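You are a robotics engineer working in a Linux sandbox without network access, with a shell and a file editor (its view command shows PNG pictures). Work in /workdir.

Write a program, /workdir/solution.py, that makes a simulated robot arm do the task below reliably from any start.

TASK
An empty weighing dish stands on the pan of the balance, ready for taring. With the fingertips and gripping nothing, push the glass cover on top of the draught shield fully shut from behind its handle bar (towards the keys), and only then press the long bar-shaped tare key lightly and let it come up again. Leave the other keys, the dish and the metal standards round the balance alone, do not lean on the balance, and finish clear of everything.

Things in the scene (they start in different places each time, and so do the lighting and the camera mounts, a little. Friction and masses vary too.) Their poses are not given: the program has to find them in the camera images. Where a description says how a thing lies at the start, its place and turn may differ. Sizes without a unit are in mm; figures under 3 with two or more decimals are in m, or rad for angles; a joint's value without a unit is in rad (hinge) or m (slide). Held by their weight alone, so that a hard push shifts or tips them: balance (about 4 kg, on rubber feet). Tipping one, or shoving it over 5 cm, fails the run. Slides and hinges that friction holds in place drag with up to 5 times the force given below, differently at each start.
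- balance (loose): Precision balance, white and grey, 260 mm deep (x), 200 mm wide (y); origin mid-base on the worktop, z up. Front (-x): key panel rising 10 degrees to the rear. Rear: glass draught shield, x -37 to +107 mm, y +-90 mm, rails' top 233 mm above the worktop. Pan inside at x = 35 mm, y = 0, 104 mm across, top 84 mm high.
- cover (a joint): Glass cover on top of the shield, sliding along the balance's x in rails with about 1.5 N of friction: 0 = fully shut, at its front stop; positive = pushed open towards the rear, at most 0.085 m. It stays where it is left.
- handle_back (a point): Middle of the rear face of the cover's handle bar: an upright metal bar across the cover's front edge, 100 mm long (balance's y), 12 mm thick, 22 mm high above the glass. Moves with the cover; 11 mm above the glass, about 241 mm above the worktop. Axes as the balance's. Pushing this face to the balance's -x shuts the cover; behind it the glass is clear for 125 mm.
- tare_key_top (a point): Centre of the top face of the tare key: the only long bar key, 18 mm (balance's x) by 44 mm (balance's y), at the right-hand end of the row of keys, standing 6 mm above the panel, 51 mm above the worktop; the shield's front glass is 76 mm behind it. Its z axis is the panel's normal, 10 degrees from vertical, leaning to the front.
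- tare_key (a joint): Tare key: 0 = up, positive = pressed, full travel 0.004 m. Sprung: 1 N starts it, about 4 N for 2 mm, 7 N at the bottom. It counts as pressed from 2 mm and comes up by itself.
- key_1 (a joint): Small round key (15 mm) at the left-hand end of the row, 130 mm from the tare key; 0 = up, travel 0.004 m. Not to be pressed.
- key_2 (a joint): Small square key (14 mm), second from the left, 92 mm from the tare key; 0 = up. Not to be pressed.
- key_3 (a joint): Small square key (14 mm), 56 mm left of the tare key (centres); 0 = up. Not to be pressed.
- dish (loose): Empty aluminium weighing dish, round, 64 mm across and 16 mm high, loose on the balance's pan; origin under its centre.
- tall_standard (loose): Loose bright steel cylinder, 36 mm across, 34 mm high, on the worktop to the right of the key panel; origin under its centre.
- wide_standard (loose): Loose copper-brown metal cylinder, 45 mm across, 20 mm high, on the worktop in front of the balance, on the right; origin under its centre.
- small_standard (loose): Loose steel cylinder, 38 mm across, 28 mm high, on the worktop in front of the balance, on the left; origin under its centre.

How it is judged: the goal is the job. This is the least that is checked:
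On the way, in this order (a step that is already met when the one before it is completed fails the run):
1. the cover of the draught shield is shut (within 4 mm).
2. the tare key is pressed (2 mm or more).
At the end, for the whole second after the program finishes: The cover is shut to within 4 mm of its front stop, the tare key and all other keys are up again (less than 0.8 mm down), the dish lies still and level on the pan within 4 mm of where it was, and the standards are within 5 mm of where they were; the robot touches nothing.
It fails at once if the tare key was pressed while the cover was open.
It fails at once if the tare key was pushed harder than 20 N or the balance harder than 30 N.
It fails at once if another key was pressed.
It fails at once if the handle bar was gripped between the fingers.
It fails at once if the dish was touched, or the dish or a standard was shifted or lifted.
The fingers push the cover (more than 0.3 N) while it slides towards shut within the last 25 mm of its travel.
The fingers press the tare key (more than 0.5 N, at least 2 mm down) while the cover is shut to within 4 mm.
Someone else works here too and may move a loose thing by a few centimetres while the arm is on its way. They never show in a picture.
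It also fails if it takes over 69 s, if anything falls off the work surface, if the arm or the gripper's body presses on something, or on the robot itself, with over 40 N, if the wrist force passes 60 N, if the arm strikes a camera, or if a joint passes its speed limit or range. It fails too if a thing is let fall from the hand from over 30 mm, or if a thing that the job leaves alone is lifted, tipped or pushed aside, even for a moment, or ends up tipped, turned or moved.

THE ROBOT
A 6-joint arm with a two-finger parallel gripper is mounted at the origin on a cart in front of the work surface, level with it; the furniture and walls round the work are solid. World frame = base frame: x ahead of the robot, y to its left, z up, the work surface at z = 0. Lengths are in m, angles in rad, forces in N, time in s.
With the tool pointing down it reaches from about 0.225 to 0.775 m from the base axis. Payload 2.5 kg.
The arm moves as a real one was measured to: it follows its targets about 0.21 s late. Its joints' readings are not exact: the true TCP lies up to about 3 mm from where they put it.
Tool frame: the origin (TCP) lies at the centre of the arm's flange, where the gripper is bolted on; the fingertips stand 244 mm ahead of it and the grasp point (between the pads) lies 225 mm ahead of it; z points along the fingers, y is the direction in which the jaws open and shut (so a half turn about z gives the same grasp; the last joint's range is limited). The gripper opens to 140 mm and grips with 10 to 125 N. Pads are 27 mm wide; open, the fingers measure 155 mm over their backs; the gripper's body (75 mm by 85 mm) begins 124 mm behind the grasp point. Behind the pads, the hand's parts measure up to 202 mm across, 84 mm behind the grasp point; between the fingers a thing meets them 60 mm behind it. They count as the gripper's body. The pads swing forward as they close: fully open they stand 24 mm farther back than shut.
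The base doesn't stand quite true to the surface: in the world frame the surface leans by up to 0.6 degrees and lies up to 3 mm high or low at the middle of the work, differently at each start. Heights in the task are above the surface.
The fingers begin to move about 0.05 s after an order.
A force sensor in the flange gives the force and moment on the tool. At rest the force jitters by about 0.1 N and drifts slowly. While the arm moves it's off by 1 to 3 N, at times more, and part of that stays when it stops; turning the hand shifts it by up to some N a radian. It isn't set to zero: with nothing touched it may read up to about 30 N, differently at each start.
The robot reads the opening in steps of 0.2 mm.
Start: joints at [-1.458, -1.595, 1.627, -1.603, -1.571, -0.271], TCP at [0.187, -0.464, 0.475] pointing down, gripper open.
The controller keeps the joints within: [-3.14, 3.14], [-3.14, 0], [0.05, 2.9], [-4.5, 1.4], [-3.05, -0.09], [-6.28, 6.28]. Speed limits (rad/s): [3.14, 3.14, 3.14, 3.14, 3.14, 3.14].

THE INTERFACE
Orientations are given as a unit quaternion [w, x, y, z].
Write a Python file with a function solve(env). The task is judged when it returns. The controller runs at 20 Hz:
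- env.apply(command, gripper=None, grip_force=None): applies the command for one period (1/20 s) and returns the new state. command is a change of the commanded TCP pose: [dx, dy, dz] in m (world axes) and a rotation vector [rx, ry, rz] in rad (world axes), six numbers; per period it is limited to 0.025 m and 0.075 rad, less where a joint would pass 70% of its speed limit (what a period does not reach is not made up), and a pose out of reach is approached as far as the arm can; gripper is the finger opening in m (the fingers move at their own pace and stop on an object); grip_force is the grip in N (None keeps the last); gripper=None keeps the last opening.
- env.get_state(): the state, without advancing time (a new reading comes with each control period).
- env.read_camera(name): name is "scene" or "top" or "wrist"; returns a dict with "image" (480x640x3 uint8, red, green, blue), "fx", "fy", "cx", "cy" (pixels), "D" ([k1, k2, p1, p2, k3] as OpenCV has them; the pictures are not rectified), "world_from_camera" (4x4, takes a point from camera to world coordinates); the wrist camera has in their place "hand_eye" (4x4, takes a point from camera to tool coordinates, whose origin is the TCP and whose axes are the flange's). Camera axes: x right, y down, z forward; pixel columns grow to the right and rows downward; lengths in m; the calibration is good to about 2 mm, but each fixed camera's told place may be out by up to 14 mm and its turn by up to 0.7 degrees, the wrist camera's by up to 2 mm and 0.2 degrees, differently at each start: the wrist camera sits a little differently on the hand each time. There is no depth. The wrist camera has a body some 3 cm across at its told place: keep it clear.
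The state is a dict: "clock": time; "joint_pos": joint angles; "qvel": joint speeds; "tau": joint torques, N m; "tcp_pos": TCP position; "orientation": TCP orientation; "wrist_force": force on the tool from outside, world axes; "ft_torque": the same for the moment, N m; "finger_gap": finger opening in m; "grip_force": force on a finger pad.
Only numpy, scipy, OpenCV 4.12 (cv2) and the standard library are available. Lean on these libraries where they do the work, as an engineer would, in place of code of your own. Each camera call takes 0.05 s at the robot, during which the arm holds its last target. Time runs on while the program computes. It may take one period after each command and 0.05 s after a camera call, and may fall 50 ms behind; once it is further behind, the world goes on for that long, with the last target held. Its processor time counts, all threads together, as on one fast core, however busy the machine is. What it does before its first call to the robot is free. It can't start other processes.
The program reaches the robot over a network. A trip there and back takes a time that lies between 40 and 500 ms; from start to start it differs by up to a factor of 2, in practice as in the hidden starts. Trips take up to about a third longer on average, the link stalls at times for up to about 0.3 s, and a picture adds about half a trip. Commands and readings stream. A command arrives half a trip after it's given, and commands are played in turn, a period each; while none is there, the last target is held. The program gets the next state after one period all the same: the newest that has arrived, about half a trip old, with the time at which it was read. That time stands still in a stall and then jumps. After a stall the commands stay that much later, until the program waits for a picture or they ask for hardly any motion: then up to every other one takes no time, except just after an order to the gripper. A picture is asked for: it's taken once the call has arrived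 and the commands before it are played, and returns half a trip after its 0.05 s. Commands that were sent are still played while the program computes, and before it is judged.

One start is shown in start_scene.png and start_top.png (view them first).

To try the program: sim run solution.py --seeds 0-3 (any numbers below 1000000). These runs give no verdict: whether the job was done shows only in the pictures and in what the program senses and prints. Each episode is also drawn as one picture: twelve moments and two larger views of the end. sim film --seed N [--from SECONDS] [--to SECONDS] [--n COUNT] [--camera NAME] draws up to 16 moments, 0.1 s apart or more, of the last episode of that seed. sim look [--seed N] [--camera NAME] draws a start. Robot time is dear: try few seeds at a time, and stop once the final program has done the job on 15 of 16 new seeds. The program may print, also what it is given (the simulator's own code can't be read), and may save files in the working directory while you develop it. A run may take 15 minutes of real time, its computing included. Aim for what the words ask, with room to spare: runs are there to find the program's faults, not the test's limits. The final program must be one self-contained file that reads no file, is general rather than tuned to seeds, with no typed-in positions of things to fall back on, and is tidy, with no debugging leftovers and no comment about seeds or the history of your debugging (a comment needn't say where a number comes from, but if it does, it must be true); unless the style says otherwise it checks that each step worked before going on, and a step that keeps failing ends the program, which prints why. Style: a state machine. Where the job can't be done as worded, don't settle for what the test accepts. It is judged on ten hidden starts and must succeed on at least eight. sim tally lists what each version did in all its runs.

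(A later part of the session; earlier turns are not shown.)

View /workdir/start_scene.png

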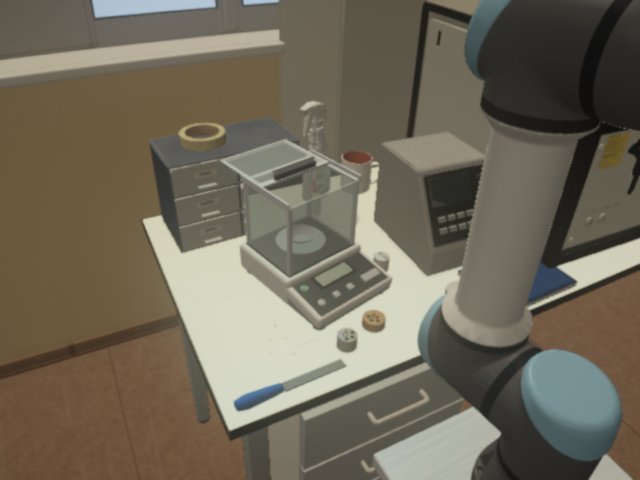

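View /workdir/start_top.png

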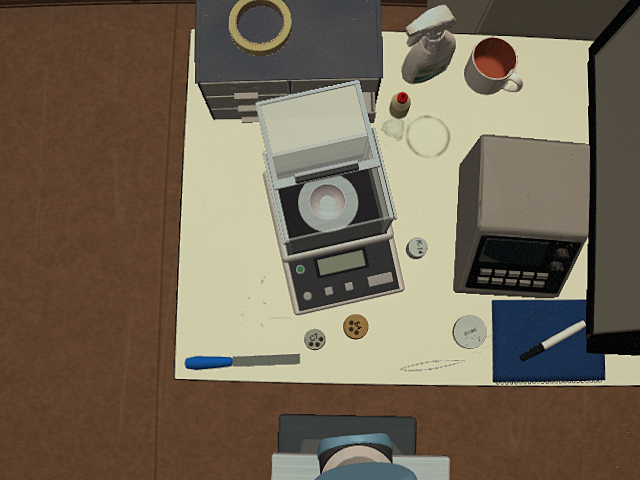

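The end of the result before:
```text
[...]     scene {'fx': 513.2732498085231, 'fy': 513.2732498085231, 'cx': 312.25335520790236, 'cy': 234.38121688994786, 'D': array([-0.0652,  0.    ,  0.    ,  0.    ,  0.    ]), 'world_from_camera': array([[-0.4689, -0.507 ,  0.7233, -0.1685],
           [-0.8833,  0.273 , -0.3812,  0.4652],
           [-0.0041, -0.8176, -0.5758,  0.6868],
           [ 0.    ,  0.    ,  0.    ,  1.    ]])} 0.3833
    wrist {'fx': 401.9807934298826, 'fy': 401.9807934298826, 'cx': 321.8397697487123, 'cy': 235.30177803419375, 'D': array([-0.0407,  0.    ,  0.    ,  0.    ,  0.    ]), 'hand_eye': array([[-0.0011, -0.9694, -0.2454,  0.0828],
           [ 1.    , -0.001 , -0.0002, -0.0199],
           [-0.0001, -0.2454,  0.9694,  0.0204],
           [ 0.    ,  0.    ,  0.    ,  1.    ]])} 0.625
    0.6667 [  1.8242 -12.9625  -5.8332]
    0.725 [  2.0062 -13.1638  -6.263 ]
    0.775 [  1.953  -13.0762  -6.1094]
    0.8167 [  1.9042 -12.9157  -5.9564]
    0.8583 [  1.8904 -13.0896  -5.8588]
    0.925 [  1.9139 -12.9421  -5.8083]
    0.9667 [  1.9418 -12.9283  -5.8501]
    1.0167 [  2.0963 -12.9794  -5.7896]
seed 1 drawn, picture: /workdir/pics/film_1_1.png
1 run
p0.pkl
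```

```bash
cd /workdir; cat > u.py <<'E'
import numpy as np,cv2,pickle
from scipy.spatial.transform import Rotation as R
np.set_printoptions(precision=4,suppress=True)
def K(c): return np.array([[c['fx'],0,c['cx']],[0,c['fy'],c['cy']],[0,0,1.]])
def ray(c,T,p):
    u=cv2.undistortPoints(np.array([[p]],float),K(c),c['D'])[0,0]
    return T[:3,3],T[:3,:3]@np.r_[u,1]
def onz(c,T,p,z):
    o,d=ray(c,T,p); return o+d*(z-o[2])/d[2]
def proj(c,T,P):
    Ti=np.linalg.inv(T); Q=np.asarray(P,float).reshape(-1,3)@Ti[:3,:3].T+Ti[:3,3]
    return cv2.projectPoints(Q,np.zeros(3),np.zeros(3),K(c),c['D'])[0][:,0]
def tri(rs):
    A=np.zeros((3,3));b=np.zeros(3)
    for o,d in rs:
        d=d/np.linalg.norm(d);M=np.eye(3)-np.outer(d,d);A+=M;b+=M@o
    return np.linalg.solve(A,b)
E
python3 -c "
from u import *
o=pickle.load(open('d/p0.pkl','rb'))
t,s=o['top'],o['scene'];Tt,Ts=t['world_from_camera'],s['world_from_camera']
print(tri([ray(t,Tt,(566,25)),ray(s,Ts,(420,5))]))
for z in (0,.3,.4,.5): print(z,onz(t,Tt,(577,325),z),onz(t,Tt,(566,25),z))
print(onz(s,Ts,(545,262),0))
print('panel',onz(t,Tt,(333,261),.051),onz(t,Tt,(258,255),.051), onz(t,Tt,(305,155),.25))
print('instr',onz(t,Tt,(441,270),0),tri([ray(t,Tt,(463,115)),ray(s,Ts,(387,143))]))
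cv2.imwrite('m.png',np.hstack([cv2.resize(t['image'][50:330,190:430,::-1],None,fx=3.4286,fy=3.4286,interpolation=cv2.INTER_CUBIC),cv2.resize(s['image'][:,:,::-1],None,fx=2,fy=2)]))
"
```

View /workdir/m.png

```text
[ 0.7194 -0.2499  0.4739]
0 [ 0.332  -0.3972  0.    ] [ 0.9096 -0.4142  0.    ]
0.3 [ 0.3328 -0.2942  0.3   ] [ 0.7912 -0.3076  0.3   ]
0.4 [ 0.3331 -0.2598  0.4   ] [ 0.7517 -0.2721  0.4   ]
0.5 [ 0.3333 -0.2255  0.5   ] [ 0.7123 -0.2366  0.5   ]
[ 0.3611 -0.3873  0.    ]
panel [0.4548 0.0524 0.051 ] [0.4677 0.1828 0.051 ] [0.6001 0.0982 0.25  ]
instr [ 0.4389 -0.1452  0.    ] [ 0.6702 -0.1593  0.2037]
```

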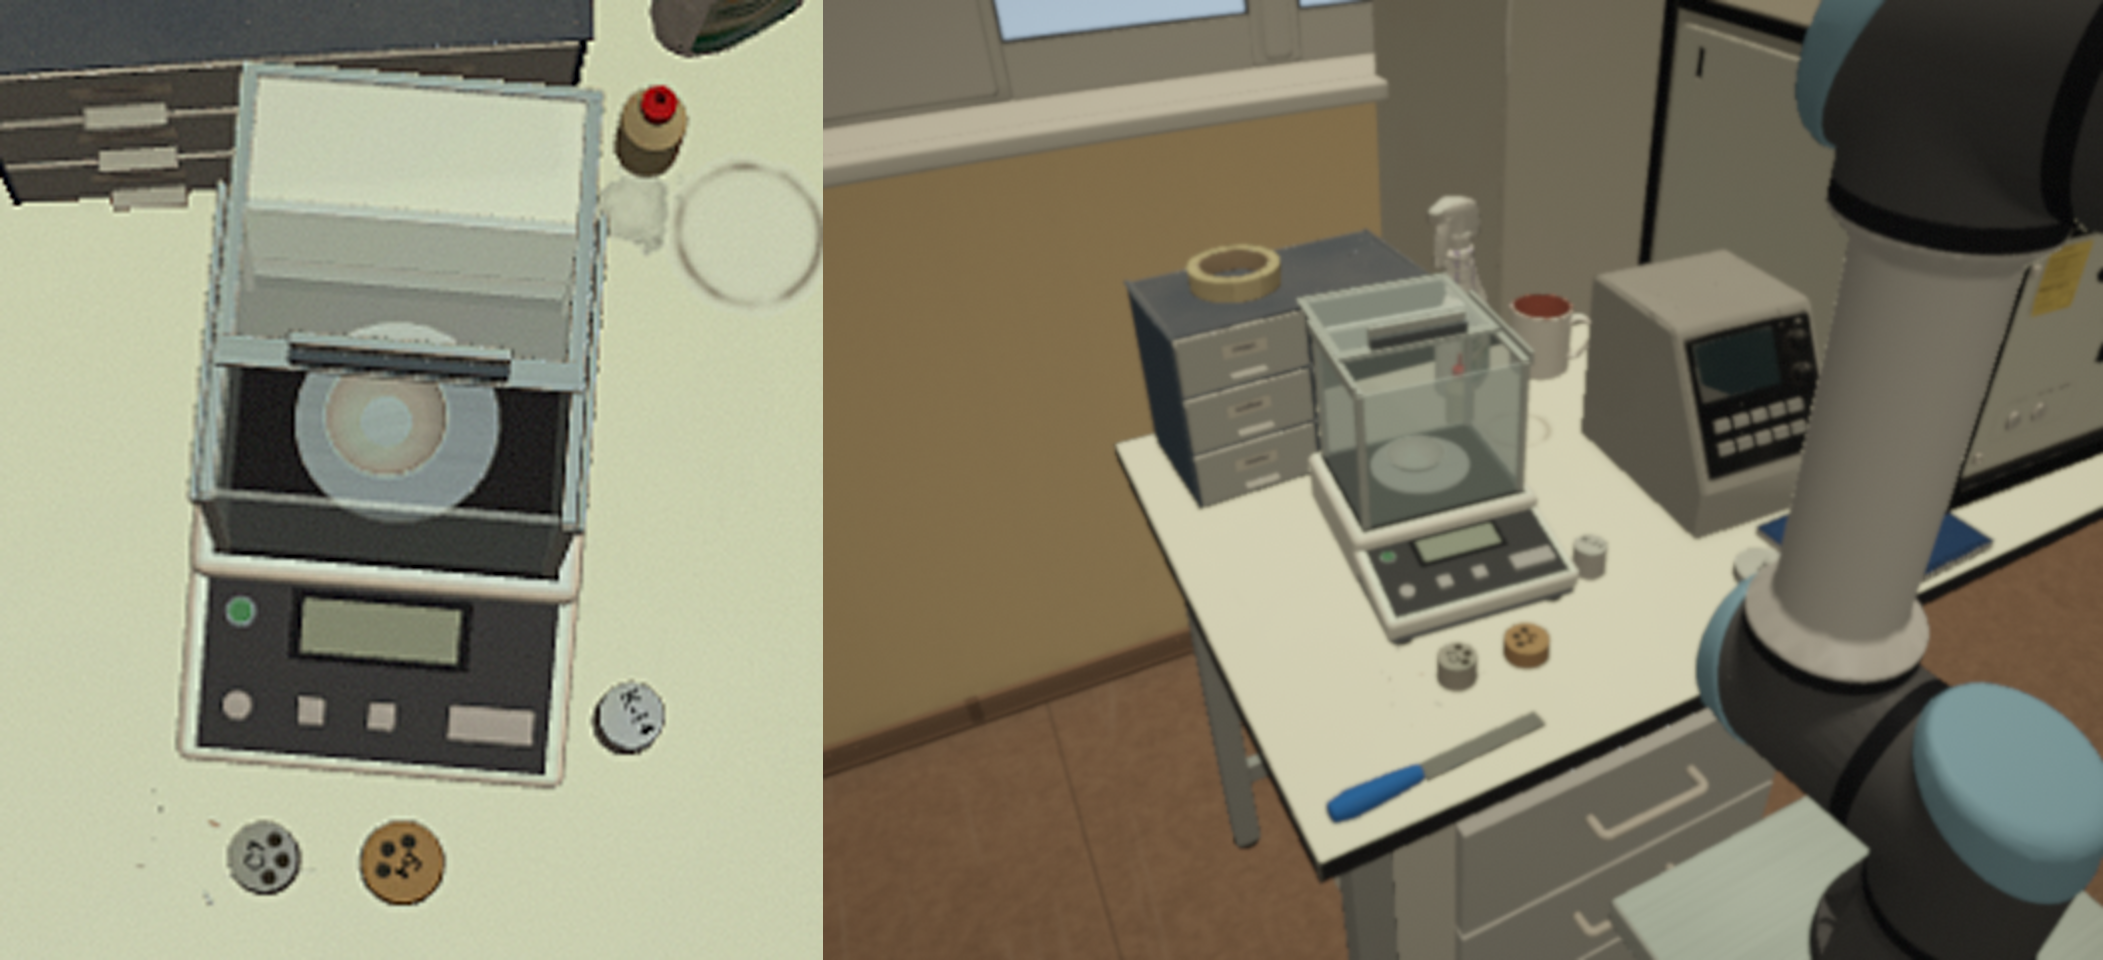

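```bash
cd /workdir; cat > p1.py <<'E'
import numpy as np, pickle
from scipy.spatial.transform import Rotation as R
def rot(s): q=s['orientation']; return R.from_quat([q[1],q[2],q[3],q[0]])
def solve(env):
    np.set_printoptions(precision=4,suppress=True)
    s=env.get_state(); P=[s['tcp_pos'].copy(),rot(s)]; log=[]; pics=[]
    def step(p,r,g=None):
        s=env.apply(np.r_[p-P[0],(r*P[1].inv()).as_rotvec()],gripper=g); P[0]=p;P[1]=r
        log.append((p,r.as_quat(),s)); return s
    def move(p,r,T,g=None):
        p0,r0=P; n=int(T*20); rv=(r*r0.inv()).as_rotvec()
        for i in range(1,n+1):
            u=i/n;u=u*u*(3-2*u); step(p0+(p-p0)*u,R.from_rotvec(rv*u)*r0,g if i==1 else None)
    def hold(T,g=None):
        for i in range(int(T*20)): s=step(P[0],P[1],g if i==0 else None)
        return s
    def down(yaw,tilt=0): return R.from_euler('z',yaw)*R.from_euler('y',-tilt)*R.from_euler('y',np.pi)
    def snap():
        hold(1.0); c=env.read_camera('wrist'); s=env.get_state(); pics.append((c,s)); print(s['clock'],s['tcp_pos']-P[0],(rot(s)*P[1].inv()).as_rotvec(),s['joint_pos'],s['wrist_force'],s['finger_gap'])
    yaw=np.radians(-5.6); B=R.from_euler('z',yaw); O=np.array([.4548,.0524,0])-B.apply([-.113,-.06,0])
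    move(np.array([.17,-.28,.62]),down(np.radians(85)),1.6,0.0)
    move(np.array([.32,-.02,.62]),down(np.radians(30)),1.8)
    for pt,dy,tilt in (((.053,0,.33),0,0),((-.02,0,.33),0,0),((.10,0,.30),0,0),((.03,.08,.30),0,0),((.03,-.08,.30),0,0),((-.08,0,.30),0,0),((-.13,0,.30),0,10),((-.13,-.06,.16),0,10),((-.12,-.06,.09),0,10),((-.14,-.06,.30),0,10)):
        r=down(yaw+dy,np.radians(tilt)); move(O+B.apply(pt)-r.apply([0,0,.244]),r,1.8); snap()
    pickle.dump((pics,log),open('d/p1.pkl','wb'))
E
sim run p1.py --seeds 1; python3 -c "
from u import *
pics,log=pickle.load(open('d/p1.pkl','rb'))
I=[c['image'][:,:,::-1] for c,s in pics]
cv2.imwrite('m.png',np.vstack([np.hstack(I[i:i+3]) for i in (0,3,6)]))"
```

View /workdir/m.png

```text
seed 1: ran (35.06 s)
  peaks (forces smoothed over 0.04 s; joint_speed as a share of its limit): {'wrist_N': 0.67, 'joint_speed': 0.52}
  printed:
    6.3917 [-0.  0. -0.] [0.     0.     0.0001] [-0.0612 -1.2282  0.942  -1.2846 -1.5708  3.1781] [-7.6082 -9.5234 -5.5767] 0.0
    9.4167 [-0. -0.  0.] [ 0. -0. -0.] [-0.0563 -1.4167  1.1824 -1.3365 -1.5708  3.1831] [-6.5788 -9.2029 -5.6003] 0.0
    12.4667 [-0. -0. -0.] [0. 0. 0.] [-0.0638 -1.1175  0.8625 -1.3158 -1.5708  3.1755] [-7.0322 -9.538  -5.8571] 0.0
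    15.5167 [-0.  0.  0.] [ 0.0001 -0.      0.    ] [ 0.071  -1.2404  1.0376 -1.368  -1.5707  3.3103] [-6.3301 -9.4614 -5.9307] 0.0
    18.5333 [0. 0. 0.] [ 0.     -0.0001  0.0001] [-0.1958 -1.3481  1.1777 -1.4005 -1.5708  3.0435] [-6.7021 -8.5031 -5.5124] 0.0
    21.5583 [-0. -0. -0.] [ 0.      0.0001 -0.    ] [-0.0512 -1.5725  1.4292 -1.4275 -1.5708  3.1881] [-6.4796 -9.9995 -5.6221] 0.0
    24.6 [-0. -0.  0.] [ 0. -0. -0.] [-0.0377 -1.828   1.7068 -1.6238 -1.5812  3.2007] [-6.9064 -9.2646 -7.0363] 0.0
    27.6167 [-0.  0.  0.] [0. 0. 0.] [-0.2003 -1.8604  2.089  -1.973  -1.553   3.0406] [-7.1275 -9.2833 -6.5826] 0.0
    30.675 [-0.  0. -0.] [0. 0. 0.] [-0.1976 -1.768   2.2118 -2.1882 -1.5535  3.0433] [-7.4623 -9.3124 -6.6913] 0.0
    33.7 [ 0. -0. -0.] [ 0.0001  0.     -0.    ] [-0.2033 -1.901   1.7566 -1.5999 -1.5525  3.0377] [-7.7366 -9.261  -7.1696] 0.0
seed 1 drawn, picture: /workdir/pics/film_2_1.png
1 run
```

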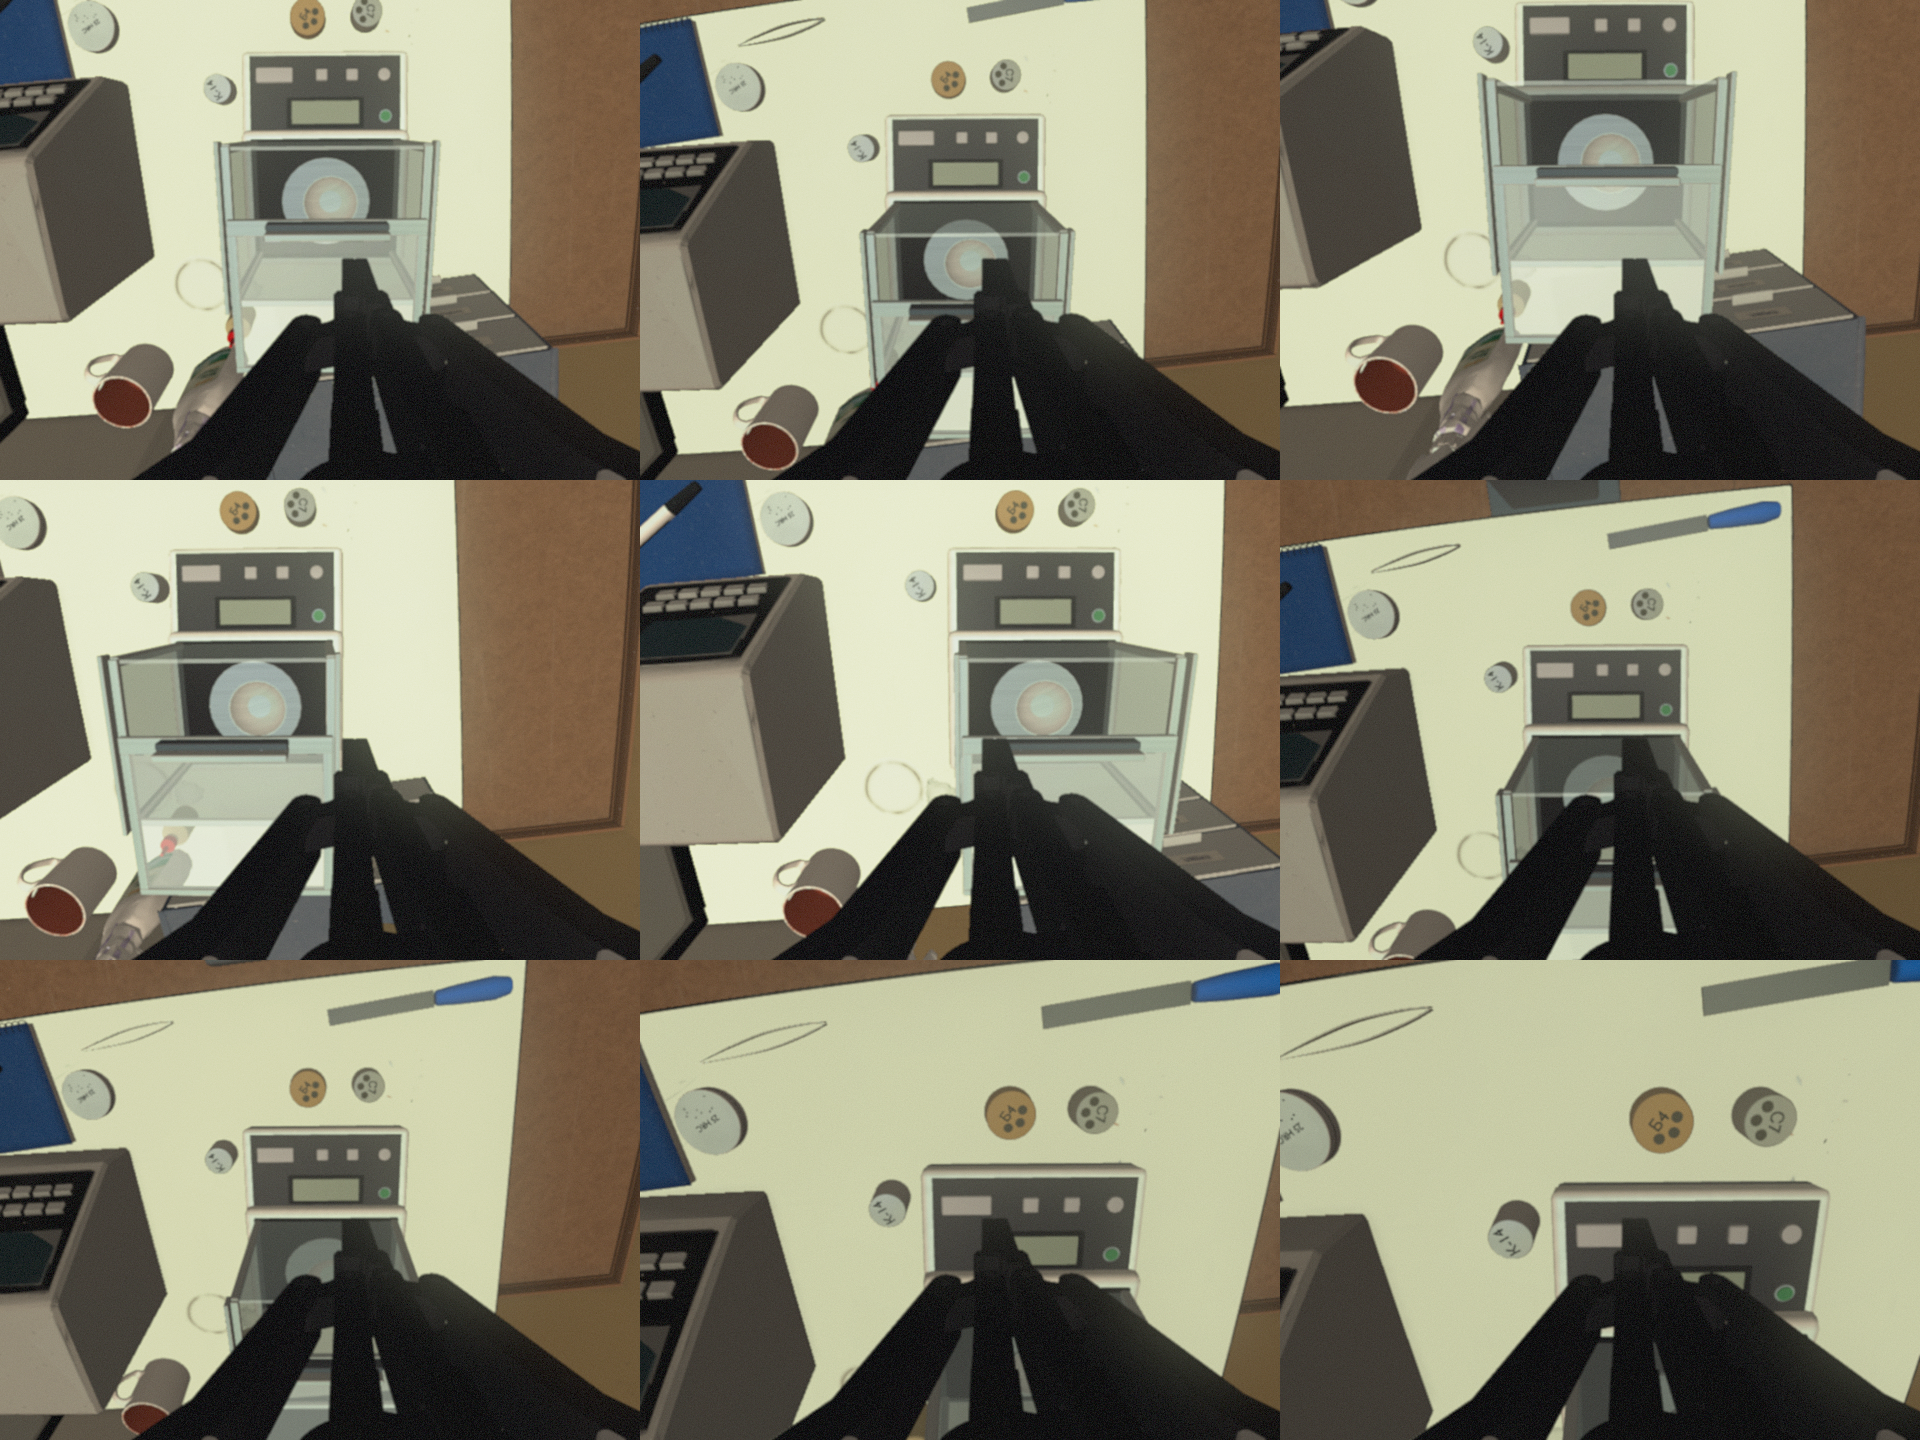

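```bash
cd /workdir; cat >> u.py <<'E'
def camT(c,s):
    q=s['orientation'];T=np.eye(4);T[:3,:3]=R.from_quat([q[1],q[2],q[3],q[0]]).as_matrix();T[:3,3]=s['tcp_pos'];return T@c['hand_eye']
E
cat > a1.py <<'E'
from u import *
pics,log=pickle.load(open('d/p1.pkl','rb'))
yaw=np.radians(-5.6); B=R.from_euler('z',yaw); O=np.array([.4548,.0524,0])-B.apply([-.113,-.06,0])
g0={'tare':(274,75),'k3':(321,75),'k2':(352,75),'k1':(384,74),'disp':(325,112),'led':(385,116)}
res={}
for n,p in g0.items():
    c,s=pics[0];P=onz(c,camT(c,s),p,.051 if n[0] in 'tk' else .053)
    for it in range(2):
        rs=[];px=[]
        for k,(c,s) in enumerate(pics[:7]):
            T=camT(c,s);q=proj(c,T,P)[0]
            g=cv2.resize(c['image'][:,:,1],None,fx=4,fy=4,interpolation=cv2.INTER_LINEAR)
            qi=np.round(q*4+1.5).astype(int); v=g[qi[1],qi[0]]; bg=np.percentile(g[max(qi[1]-70,0):qi[1]+70,qi[0]-70:qi[0]+70],20)
            _,L=cv2.connectedComponents((g>(v+bg)/2).astype(np.uint8)); yy,xx=np.nonzero(L==L[qi[1],qi[0]])
            m=(np.array([xx.mean(),yy.mean()])-1.5)/4; rs.append(ray(c,T,m));px.append((c,T,m))
        P=tri(rs)
    res[n]=P;print(n,P,B.inv().apply(P-O)*1000,np.array([np.linalg.norm(proj(c,T,P)[0]-m) for c,T,m in px]))
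d=res['k1']-res['tare'];print(np.linalg.norm(d),np.degrees(np.arctan2(-d[0],d[1])))
# zooms
cv2.imwrite('m.png',np.vstack([np.hstack([cv2.resize(pics[0][0]['image'][40:260,205:445,::-1],None,fx=4,fy=4,interpolation=cv2.INTER_CUBIC),cv2.resize(pics[2][0]['image'][0:220,190:470,::-1],None,fx=4,fy=4,interpolation=cv2.INTER_CUBIC)]),
np.hstack([cv2.resize(pics[3][0]['image'][60:280,95:355,::-1],None,fx=4,fy=4,interpolation=cv2.INTER_CUBIC),cv2.resize(pics[7][0]['image'][150:370,265:525,::-1],None,fx=4,fy=4,interpolation=cv2.INTER_CUBIC)])]))
E
python3 a1.py
```

View /workdir/m.png

```text
tare [0.4678 0.0345 0.049 ] [-98.2971 -76.5867  48.9723] [0.2891 0.193  0.5341 0.1971 0.4942 0.4603 0.4124]
k3 [0.473  0.0904 0.0493] [-98.5964 -20.3606  49.2742] [0.1478 0.0758 0.6302 0.261  0.4766 0.469  0.5202]
k2 [0.4763 0.1262 0.0491] [-98.8068  15.5873  49.06  ] [0.1694 0.2368 0.7204 0.2333 0.4426 0.395  0.5575]
k1 [0.4797 0.1642 0.0496] [-99.149   53.7187  49.6009] [0.2352 0.1872 0.6293 0.1766 0.4444 0.4124 0.5086]
disp [0.5164 0.0905 0.0541] [-55.39   -16.1159  54.1011] [0.0584 0.0943 0.6885 0.2987 0.5389 0.4428 0.3874]
led [0.5274 0.1619 0.0543] [-51.386   56.0701  54.3032] [0.2156 0.147  0.6664 0.1844 0.4613 0.4552 0.54  ]
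0.1303096968698884 -5.2254253583612105
```

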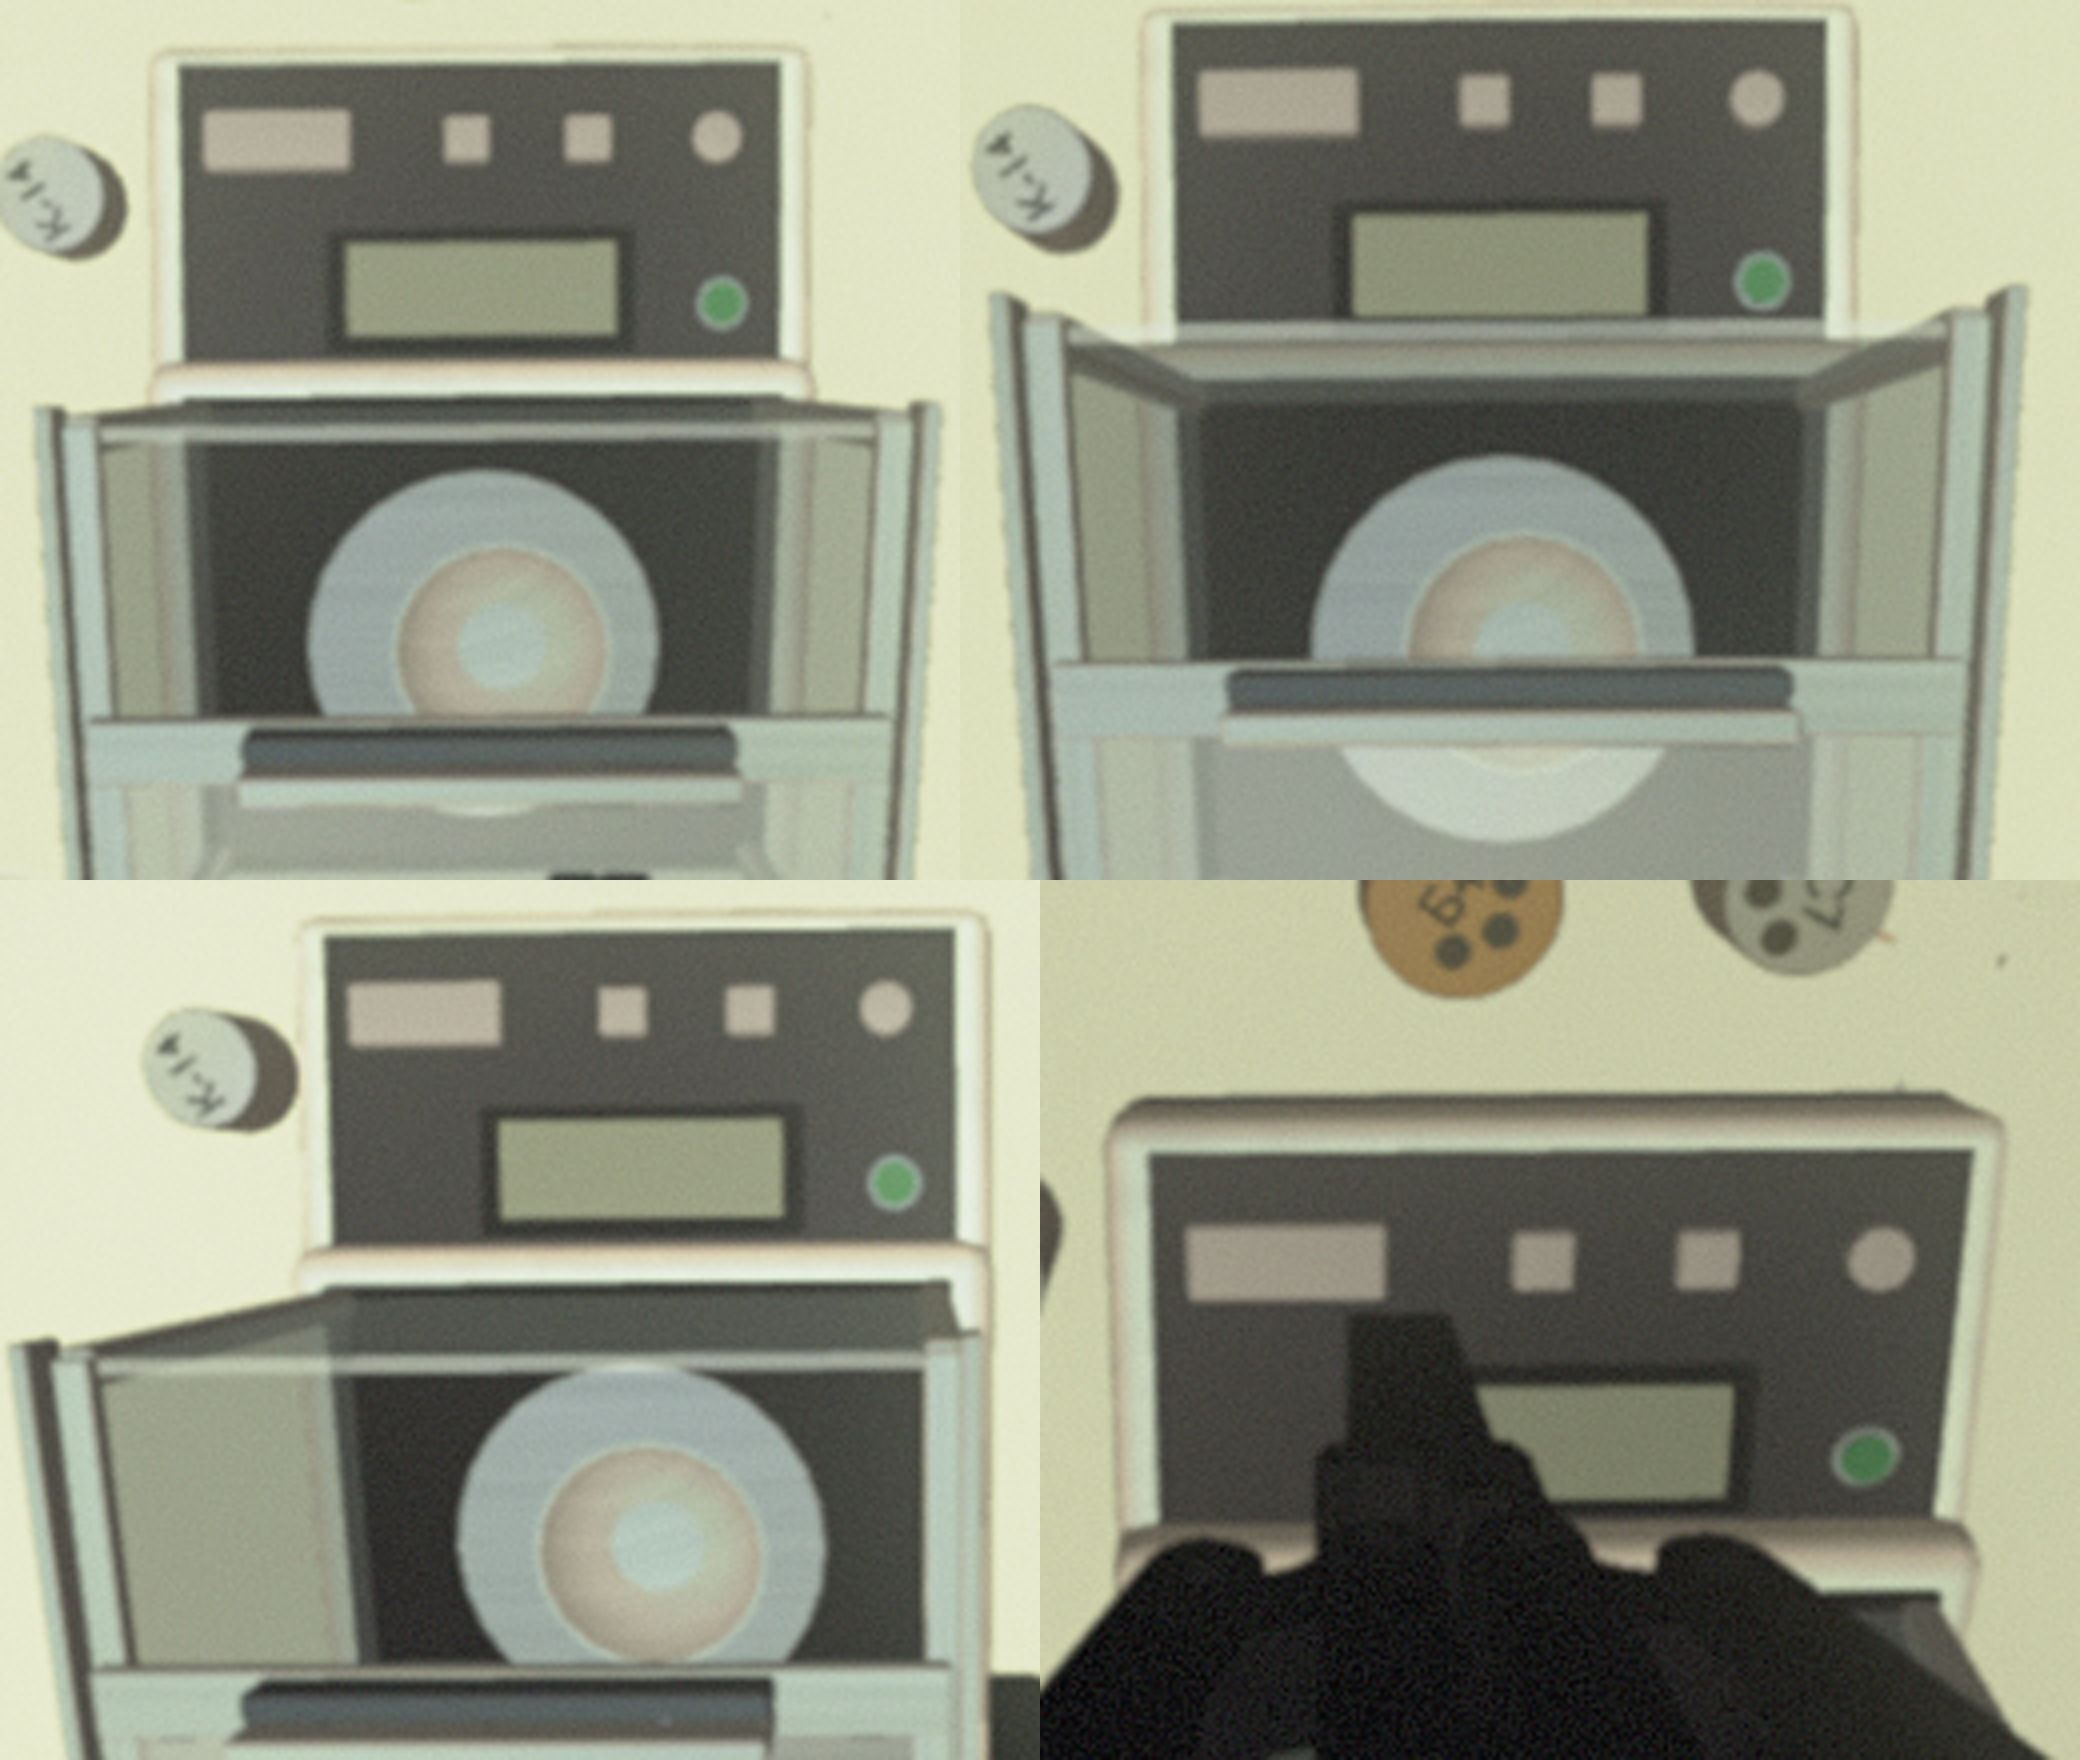

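```bash
cd /workdir; cat > a2.py <<'E'
from u import *
from scipy.ndimage import map_coordinates,gaussian_filter1d
from scipy.signal import find_peaks
pics,log=pickle.load(open('d/p1.pkl','rb'))
B=R.from_euler('z',-5.3,degrees=True); O=np.array([.4678,.0345,.049])-B.apply([-.113,-.06,.051])
def prof(k,a,b,wid,n=15):
    c,s=pics[k];T=camT(c,s);g=c['image'].astype(float).mean(2);a=np.array(a,float);b=np.array(b,float)
    L=np.linalg.norm(b-a);t=np.arange(0,L,.1);P=a+np.outer(t/L,b-a);v=0
    for w in np.linspace(-1,1,n):
        q=proj(c,T,O+B.apply((P+w*np.array(wid))/1000));v=v+map_coordinates(g,q[:,::-1].T,order=1)/n
    d=gaussian_filter1d(v,4,order=1)*10;pk,_=find_peaks(abs(d),height=4,prominence=3)
    ax=np.argmax(abs(b-a)); cam=B.inv().apply(T[:3,3]-O)*1000
    print(k,cam.round(0),' '.join(f'{P[i,ax]:.1f}({d[i]:+.0f})' for i in pk))
zp=lambda x:44.9+(x+113)*np.tan(np.radians(10))
for name,a,b,w in (('x thru tare top',(-140,-60,zp(-140)+6.1),(-90,-60,zp(-90)+6.1),(0,12,0)),('x thru disp',(-145,-20,zp(-145)),(-40,-20,zp(-40)),(0,5,0)),
  ('y thru keys',(-113,-110,51),(-113,110,51),(3,0,.5)),('y thru disp',(-67,-110,zp(-67)),(-67,110,zp(-67)),(2,0,.3)),('y panel',(-95,-110,zp(-95)),(-95,110,zp(-95)),(2,0,.3)),
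  ('pan x',(-30,0,84),(0,0,84),(0,3,0)),('pan y',(25,-70,84),(25,70,84),(1,0,0)),
  ('rails',(-15,-110,233),(-15,110,233),(8,0,0)),('front',(-60,-50,230),(-20,-50,230),(0,10,0)),('railend L',(-60,91,233),(-20,91,233),(0,1,0)),('railend R',(-60,-91,233),(-20,-91,233),(0,1,0)),
  ('handle',(10,-35,230),(70,-35,230),(0,8,0)),('handle252',(10,-35,252),(70,-35,252),(0,8,0)),('frame',(10,-65,230),(70,-65,230),(0,5,0))):
    print(name)
    for k in (0,1,2,3,4,5): prof(k,a,b,w)
E
python3 a2.py
```

```text
x thru tare top
0 [-44.  -4. 556.] -139.5(-6) -138.0(+4) -134.9(-39) -121.9(+25) -104.1(-23)
1 [-117.   -3.  556.] -139.1(+10) -135.4(-35) -121.5(+26) -104.6(-26)
2 [  3.  -4. 526.] -139.6(+171) -138.3(-5) -137.0(+5) -134.3(-44) -121.9(+26) -104.5(-21)
3 [-67.  76. 526.] -139.5(-6) -137.7(+6) -134.6(-43) -121.4(+29) -104.2(-28)
4 [-68. -84. 526.] -138.6(+13) -135.3(-52) -121.6(+26) -104.7(-24)
5 [-177.   -3.  526.] -139.3(+12) -135.7(-38) -121.5(+26) -104.2(-26)
x thru disp
0 [-44.  -4. 556.] -141.5(-6) -139.1(+6) -135.7(-43) -87.0(-8) -83.4(+24) -56.3(-27) -49.2(+30) -40.4(-12)
1 [-117.   -3.  556.] -141.7(-14) -139.2(+10) -135.6(-36) -87.4(-9) -82.9(+27) -55.7(-29) -47.3(+22)
2 [  3.  -4. 526.] -141.2(+195) -136.2(-46) -87.9(-7) -84.0(+26) -57.2(-19) -54.9(+23) -50.7(-13) -48.3(+8) -40.9(-23)
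3 [-67.  76. 526.] -141.2(-9) -138.8(+6) -135.6(-46) -87.1(-8) -83.5(+31) -55.9(-30) -48.0(+30)
4 [-68. -84. 526.] -141.8(-12) -139.5(+10) -136.1(-48) -88.5(-6) -84.1(+27) -56.4(-29) -48.6(+32)
5 [-177.   -3.  526.] -142.6(-18) -139.2(+14) -135.3(-39) -86.8(-7) -82.8(+25) -55.2(-27) -44.8(+17)
y thru keys
0 [-44.  -4. 556.] -98.6(-9) -96.0(+7) -88.9(-44) -81.9(+27) -38.2(-26) -10.7(+28) 2.5(-26) 24.9(+27) 38.9(-28) 63.0(+26) 77.0(-27) 88.9(+42) 95.6(-10) 98.2(+10)
1 [-117.   -3.  556.] -108.7(+18) -99.1(-6) -95.4(+5) -88.3(-38) -81.8(+25) -38.0(-24) -10.6(+23) 2.6(-24) 25.7(+28) 39.1(-25) 63.6(+27) 77.3(-23) 89.5(+40) 96.4(-11) 99.2(+17)
2 [  3.  -4. 526.] -99.3(-8) -96.4(+6) -89.5(-41) -82.1(+25) -38.6(-26) -11.2(+27) 2.1(-27) 24.7(+30) 38.1(-27) 62.7(+25) 76.8(-24) 88.7(+46) 95.3(-11) 97.7(+17)
3 [-67.  76. 526.] -106.4(+9) -96.5(-6) -94.0(+6) -88.1(-51) -81.5(+29) -38.3(-29) -10.3(+33) 3.1(-28) 25.5(+27) 38.6(-27) 63.1(+28) 77.3(-26) 89.8(+50) 97.7(-16) 100.1(+22)
4 [-68. -84. 526.] -100.5(-11) -98.0(+9) -90.0(-41) -82.3(+27) -38.7(-32) -10.7(+30) 2.9(-31) 24.7(+25) 38.7(-28) 63.0(+28) 77.3(-26) 88.0(+47) 93.6(-8) 96.9(+8)
5 [-177.   -3.  526.] -104.9(+30) -98.6(-8) -95.1(+6) -88.0(-41) -81.0(+24) -38.1(-25) -9.8(+24) 3.4(-22) 25.9(+26) 39.0(-23) 63.8(+25) 77.9(-20) 89.8(+43) 95.9(-10) 99.5(+13)
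y thru disp
0 [-44.  -4. 556.] -99.6(-8) -96.7(+7) -89.9(-40) -46.0(-7) -41.0(+24) 40.8(-24) 45.8(+6) 64.7(+19) 68.2(-7) 77.3(+6) 80.4(-18) 90.1(+46) 97.2(-13) 99.8(+14)
1 [-117.   -3.  556.] -99.9(-8) -97.2(+6) -89.8(-38) -46.1(-7) -40.1(+26) 41.0(-23) 47.0(+8) 65.5(+14) 68.8(-7) 77.9(+5) 80.7(-14) 90.5(+45) 96.8(-12) 99.6(+11)
2 [  3.  -4. 526.] -100.3(-12) -97.9(+7) -90.4(-45) -47.0(-5) -41.3(+27) 40.1(-27) 45.9(+9) 63.9(+21) 67.1(-10) 77.0(+8) 80.1(-18) 89.8(+44) 95.8(-13) 99.0(+12)
3 [-67.  76. 526.] -89.5(-48) -46.3(-8) -40.8(+29) 40.6(-30) 47.4(+7) 64.6(+20) 68.1(-8) 77.2(+9) 79.9(-18) 89.9(+48) 97.7(-13) 100.4(+15)
4 [-68. -84. 526.] -100.9(-10) -97.6(+8) -89.7(-46) -47.2(-6) -40.4(+27) 41.1(-29) 46.6(+6) 65.0(+19) 67.8(-9) 77.9(+8) 81.2(-16) 90.2(+51) 96.3(-7) 98.9(+6)
5 [-177.   -3.  526.] -99.6(-10) -96.9(+7) -89.1(-37) -46.2(-9) -40.2(+26) 41.8(-26) 47.7(+6) 65.9(+15) 69.4(-7) 77.9(+10) 80.7(-14) 91.1(+41) 97.4(-13) 100.3(+14)
y panel
0 [-44.  -4. 556.] -106.0(+44) -99.9(-7) -96.9(+5) -90.1(-48) 90.1(+43) 97.0(-12) 99.6(+15)
1 [-117.   -3.  556.] -107.0(+32) -99.2(-7) -95.8(+6) -89.5(-43) 90.5(+43) 96.9(-10) 100.5(+12)
2 [  3.  -4. 526.] -106.4(+38) -99.8(-7) -97.4(+7) -90.6(-43) 89.9(+42) 95.8(-10) 99.1(+12)
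3 [-67.  76. 526.] -109.4(-12) -98.2(+46) -89.8(-50) 90.0(+46) 97.9(-16) 100.4(+21)
4 [-68. -84. 526.] -100.8(-12) -98.2(+8) -89.6(-45) 90.4(+45) 95.1(-5) 98.5(+5)
5 [-177.   -3.  526.] -109.1(+18) -98.9(-9) -95.5(+8) -89.3(-39) 91.0(+39) 97.1(-11) 99.8(+13)
pan x
0 [-44.  -4. 556.] -29.5(+6) -26.4(-35) -17.8(+32)
1 [-117.   -3.  556.] -17.4(+14) -1.2(+22)
2 [  3.  -4. 526.] -18.1(+36) -13.0(-4)
3 [-67.  76. 526.] -19.8(+31) -15.2(-15)
4 [-68. -84. 526.] -20.2(+26) -15.6(-10)
5 [-177.   -3.  526.] -17.4(+13)
pan y
0 [-44.  -4. 556.] -50.9(+30) -24.2(-9) -18.8(+5) -4.5(+5) 34.4(+5) 36.9(-5) 51.0(-27)
1 [-117.   -3.  556.] -51.1(+33) -25.4(+4) -21.8(-7) -16.8(+4) 33.4(+5) 51.6(-29)
2 [  3.  -4. 526.] -51.6(+29) -27.2(+4) -24.9(-11) -20.7(+4) 34.6(+6) 37.1(-5) 50.5(-30)
3 [-67.  76. 526.] -50.7(+35) -25.6(-11) -21.1(+4) -5.2(+5) 51.1(-32)
4 [-68. -84. 526.] -51.8(+33) -23.0(+5) -20.5(-10) -15.0(+4) 37.1(+5) 39.6(-5) 50.7(-35)
5 [-177.   -3.  526.] -50.9(+14) 9.7(-29) 19.1(+6) 28.6(+5) 30.1(-5) 52.4(+5) 59.7(-6)
rails
0 [-44.  -4. 556.] -89.7(-17) -86.0(-40) -83.8(+42) -77.6(-34) -75.6(+16) -67.4(-7) -65.2(+5) -59.8(-29) -55.8(-9) -30.0(+9) 29.0(-9) 53.2(+11) 57.5(+33) 62.6(-6) 64.6(+9) 75.3(-18) 77.2(+30) 83.4(-38) 85.8(+34) 89.7(+18)
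1 [-117.   -3.  556.] -89.3(-17) -85.7(-38) -83.4(+41) -77.3(-32) -75.1(+15) -67.0(-6) -64.5(+4) -59.4(-31) -55.2(-10) -36.1(+42) -17.7(-8) 12.7(-28) 34.3(-17) 53.7(+11) 57.9(+32) 62.8(-7) 65.2(+8) 75.7(-15) 77.7(+27) 83.9(-36) 86.2(+34) 90.3(+20)
2 [  3.  -4. 526.] -90.2(-20) -86.4(-41) -84.1(+45) -77.8(-40) -76.1(+22) -65.5(-7) -58.4(-25) -54.3(-6) 51.0(+9) 55.2(+26) 60.0(-4) 62.0(+9) 74.6(-18) 76.5(+30) 82.8(-37) 85.2(+36) 89.1(+22)
3 [-67.  76. 526.] -107.9(+68) -89.3(-19) -85.7(-50) -81.2(+51) -74.5(-48) -72.2(+33) -29.4(-39) -25.6(-12) -6.3(+19) 58.5(-17) 78.8(+58) 84.8(-9) 86.5(+5) 89.0(-13) 91.5(+33)
4 [-68. -84. 526.] -94.4(-19) -92.7(+15) -90.0(-15) -86.9(-11) -85.1(+14) -79.3(-54) -60.9(+16) 4.3(-17) 23.2(+12) 27.1(+35) 30.2(-5) 32.8(+5) 71.9(-28) 74.4(+36) 81.2(-38) 85.7(+35) 89.6(+20) 107.1(-56) 109.3(+4)
5 [-177.   -3.  526.] -89.2(-20) -85.4(-41) -83.0(+43) -76.7(-35) -74.8(+19) -64.4(-6) -62.3(+5) -57.2(-31) -53.1(-11) 41.2(-4)
front
0 [-44.  -4. 556.] -47.0(+43) -40.5(-76) -38.3(+8) -35.2(+33) -32.0(-44)
1 [-117.   -3.  556.] -37.1(+32) -33.7(-40)
2 [  3.  -4. 526.] -33.9(+42) -31.1(-25) -29.2(+10) -24.5(-30) -20.7(-6)
3 [-67.  76. 526.] -43.8(-33) -35.8(+36) -32.7(-16)
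4 [-68. -84. 526.] -59.6(-10) -55.6(+47) -48.9(-92) -46.8(+13) -36.2(+34) -33.1(-42) -29.5(+8)
5 [-177.   -3.  526.] -39.0(+26) -35.5(-35)
railend L
0 [-44.  -4. 556.] 
1 [-117.   -3.  556.] -31.5(+4)
2 [  3.  -4. 526.] 
3 [-67.  76. 526.] -54.7(-7) -35.9(+4)
4 [-68. -84. 526.] 
5 [-177.   -3.  526.] -37.0(-50) -21.8(-5)
railend R
0 [-44.  -4. 556.] 
1 [-117.   -3.  556.] 
2 [  3.  -4. 526.] -55.2(+8) -22.1(+4)
3 [-67.  76. 526.] 
4 [-68. -84. 526.] -55.8(-28) -53.8(+19)
5 [-177.   -3.  526.] 
handle
0 [-44.  -4. 556.] 24.4(+13) 26.5(-36) 28.8(+16) 37.2(+40) 42.7(-13) 57.4(+14)
1 [-117.   -3.  556.] 10.9(-6) 23.4(+25) 26.8(-37) 31.3(+15) 42.2(+18) 46.6(-10) 52.6(-9)
2 [  3.  -4. 526.] 24.3(+11) 26.0(-35) 27.6(+10) 31.6(-5) 34.3(+41) 39.1(-7)
3 [-67.  76. 526.] 23.0(-11) 24.6(+16) 26.7(-47) 29.6(+18) 39.6(+41) 45.0(-9)
4 [-68. -84. 526.] 22.8(-21) 24.4(+8) 26.2(-40) 29.4(+14) 39.2(+37) 44.6(-14) 46.6(+6) 52.1(-17) 66.2(-6)
5 [-177.   -3.  526.] 65.2(+6)
handle252
0 [-44.  -4. 556.] 19.7(+17) 21.7(-37) 23.8(+16) 31.7(+42) 37.0(-14) 50.6(+15)
1 [-117.   -3.  556.] 13.9(+27) 17.1(-40) 21.2(+16) 31.4(+24) 35.5(-11) 41.1(-9) 43.8(-9) 45.7(-9)
2 [  3.  -4. 526.] 22.7(+19) 24.3(-37) 25.8(+10) 29.4(-5) 32.0(+43) 36.7(-8) 65.5(+15)
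3 [-67.  76. 526.] 16.4(-21) 18.0(+19) 19.9(-46) 22.8(+16) 31.6(+43) 36.4(-7)
4 [-68. -84. 526.] 16.0(-21) 17.5(+7) 19.3(-42) 22.4(+14) 31.3(+39) 36.2(-13) 38.1(+10) 43.3(-16) 58.5(-13)
5 [-177.   -3.  526.] 54.8(+6) 58.8(+5)
frame
0 [-44.  -4. 556.] 23.1(-14) 25.2(+34)
1 [-117.   -3.  556.] 22.6(-16) 25.0(+30) 38.7(-4)
2 [  3.  -4. 526.] 23.4(-9) 25.1(+28) 37.6(-4)
3 [-67.  76. 526.] 23.1(-17) 25.1(+32) 37.8(-7) 39.8(+6)
4 [-68. -84. 526.] 23.3(+23) 26.0(-24) 52.0(-8)
5 [-177.   -3.  526.] 13.5(-12)
```

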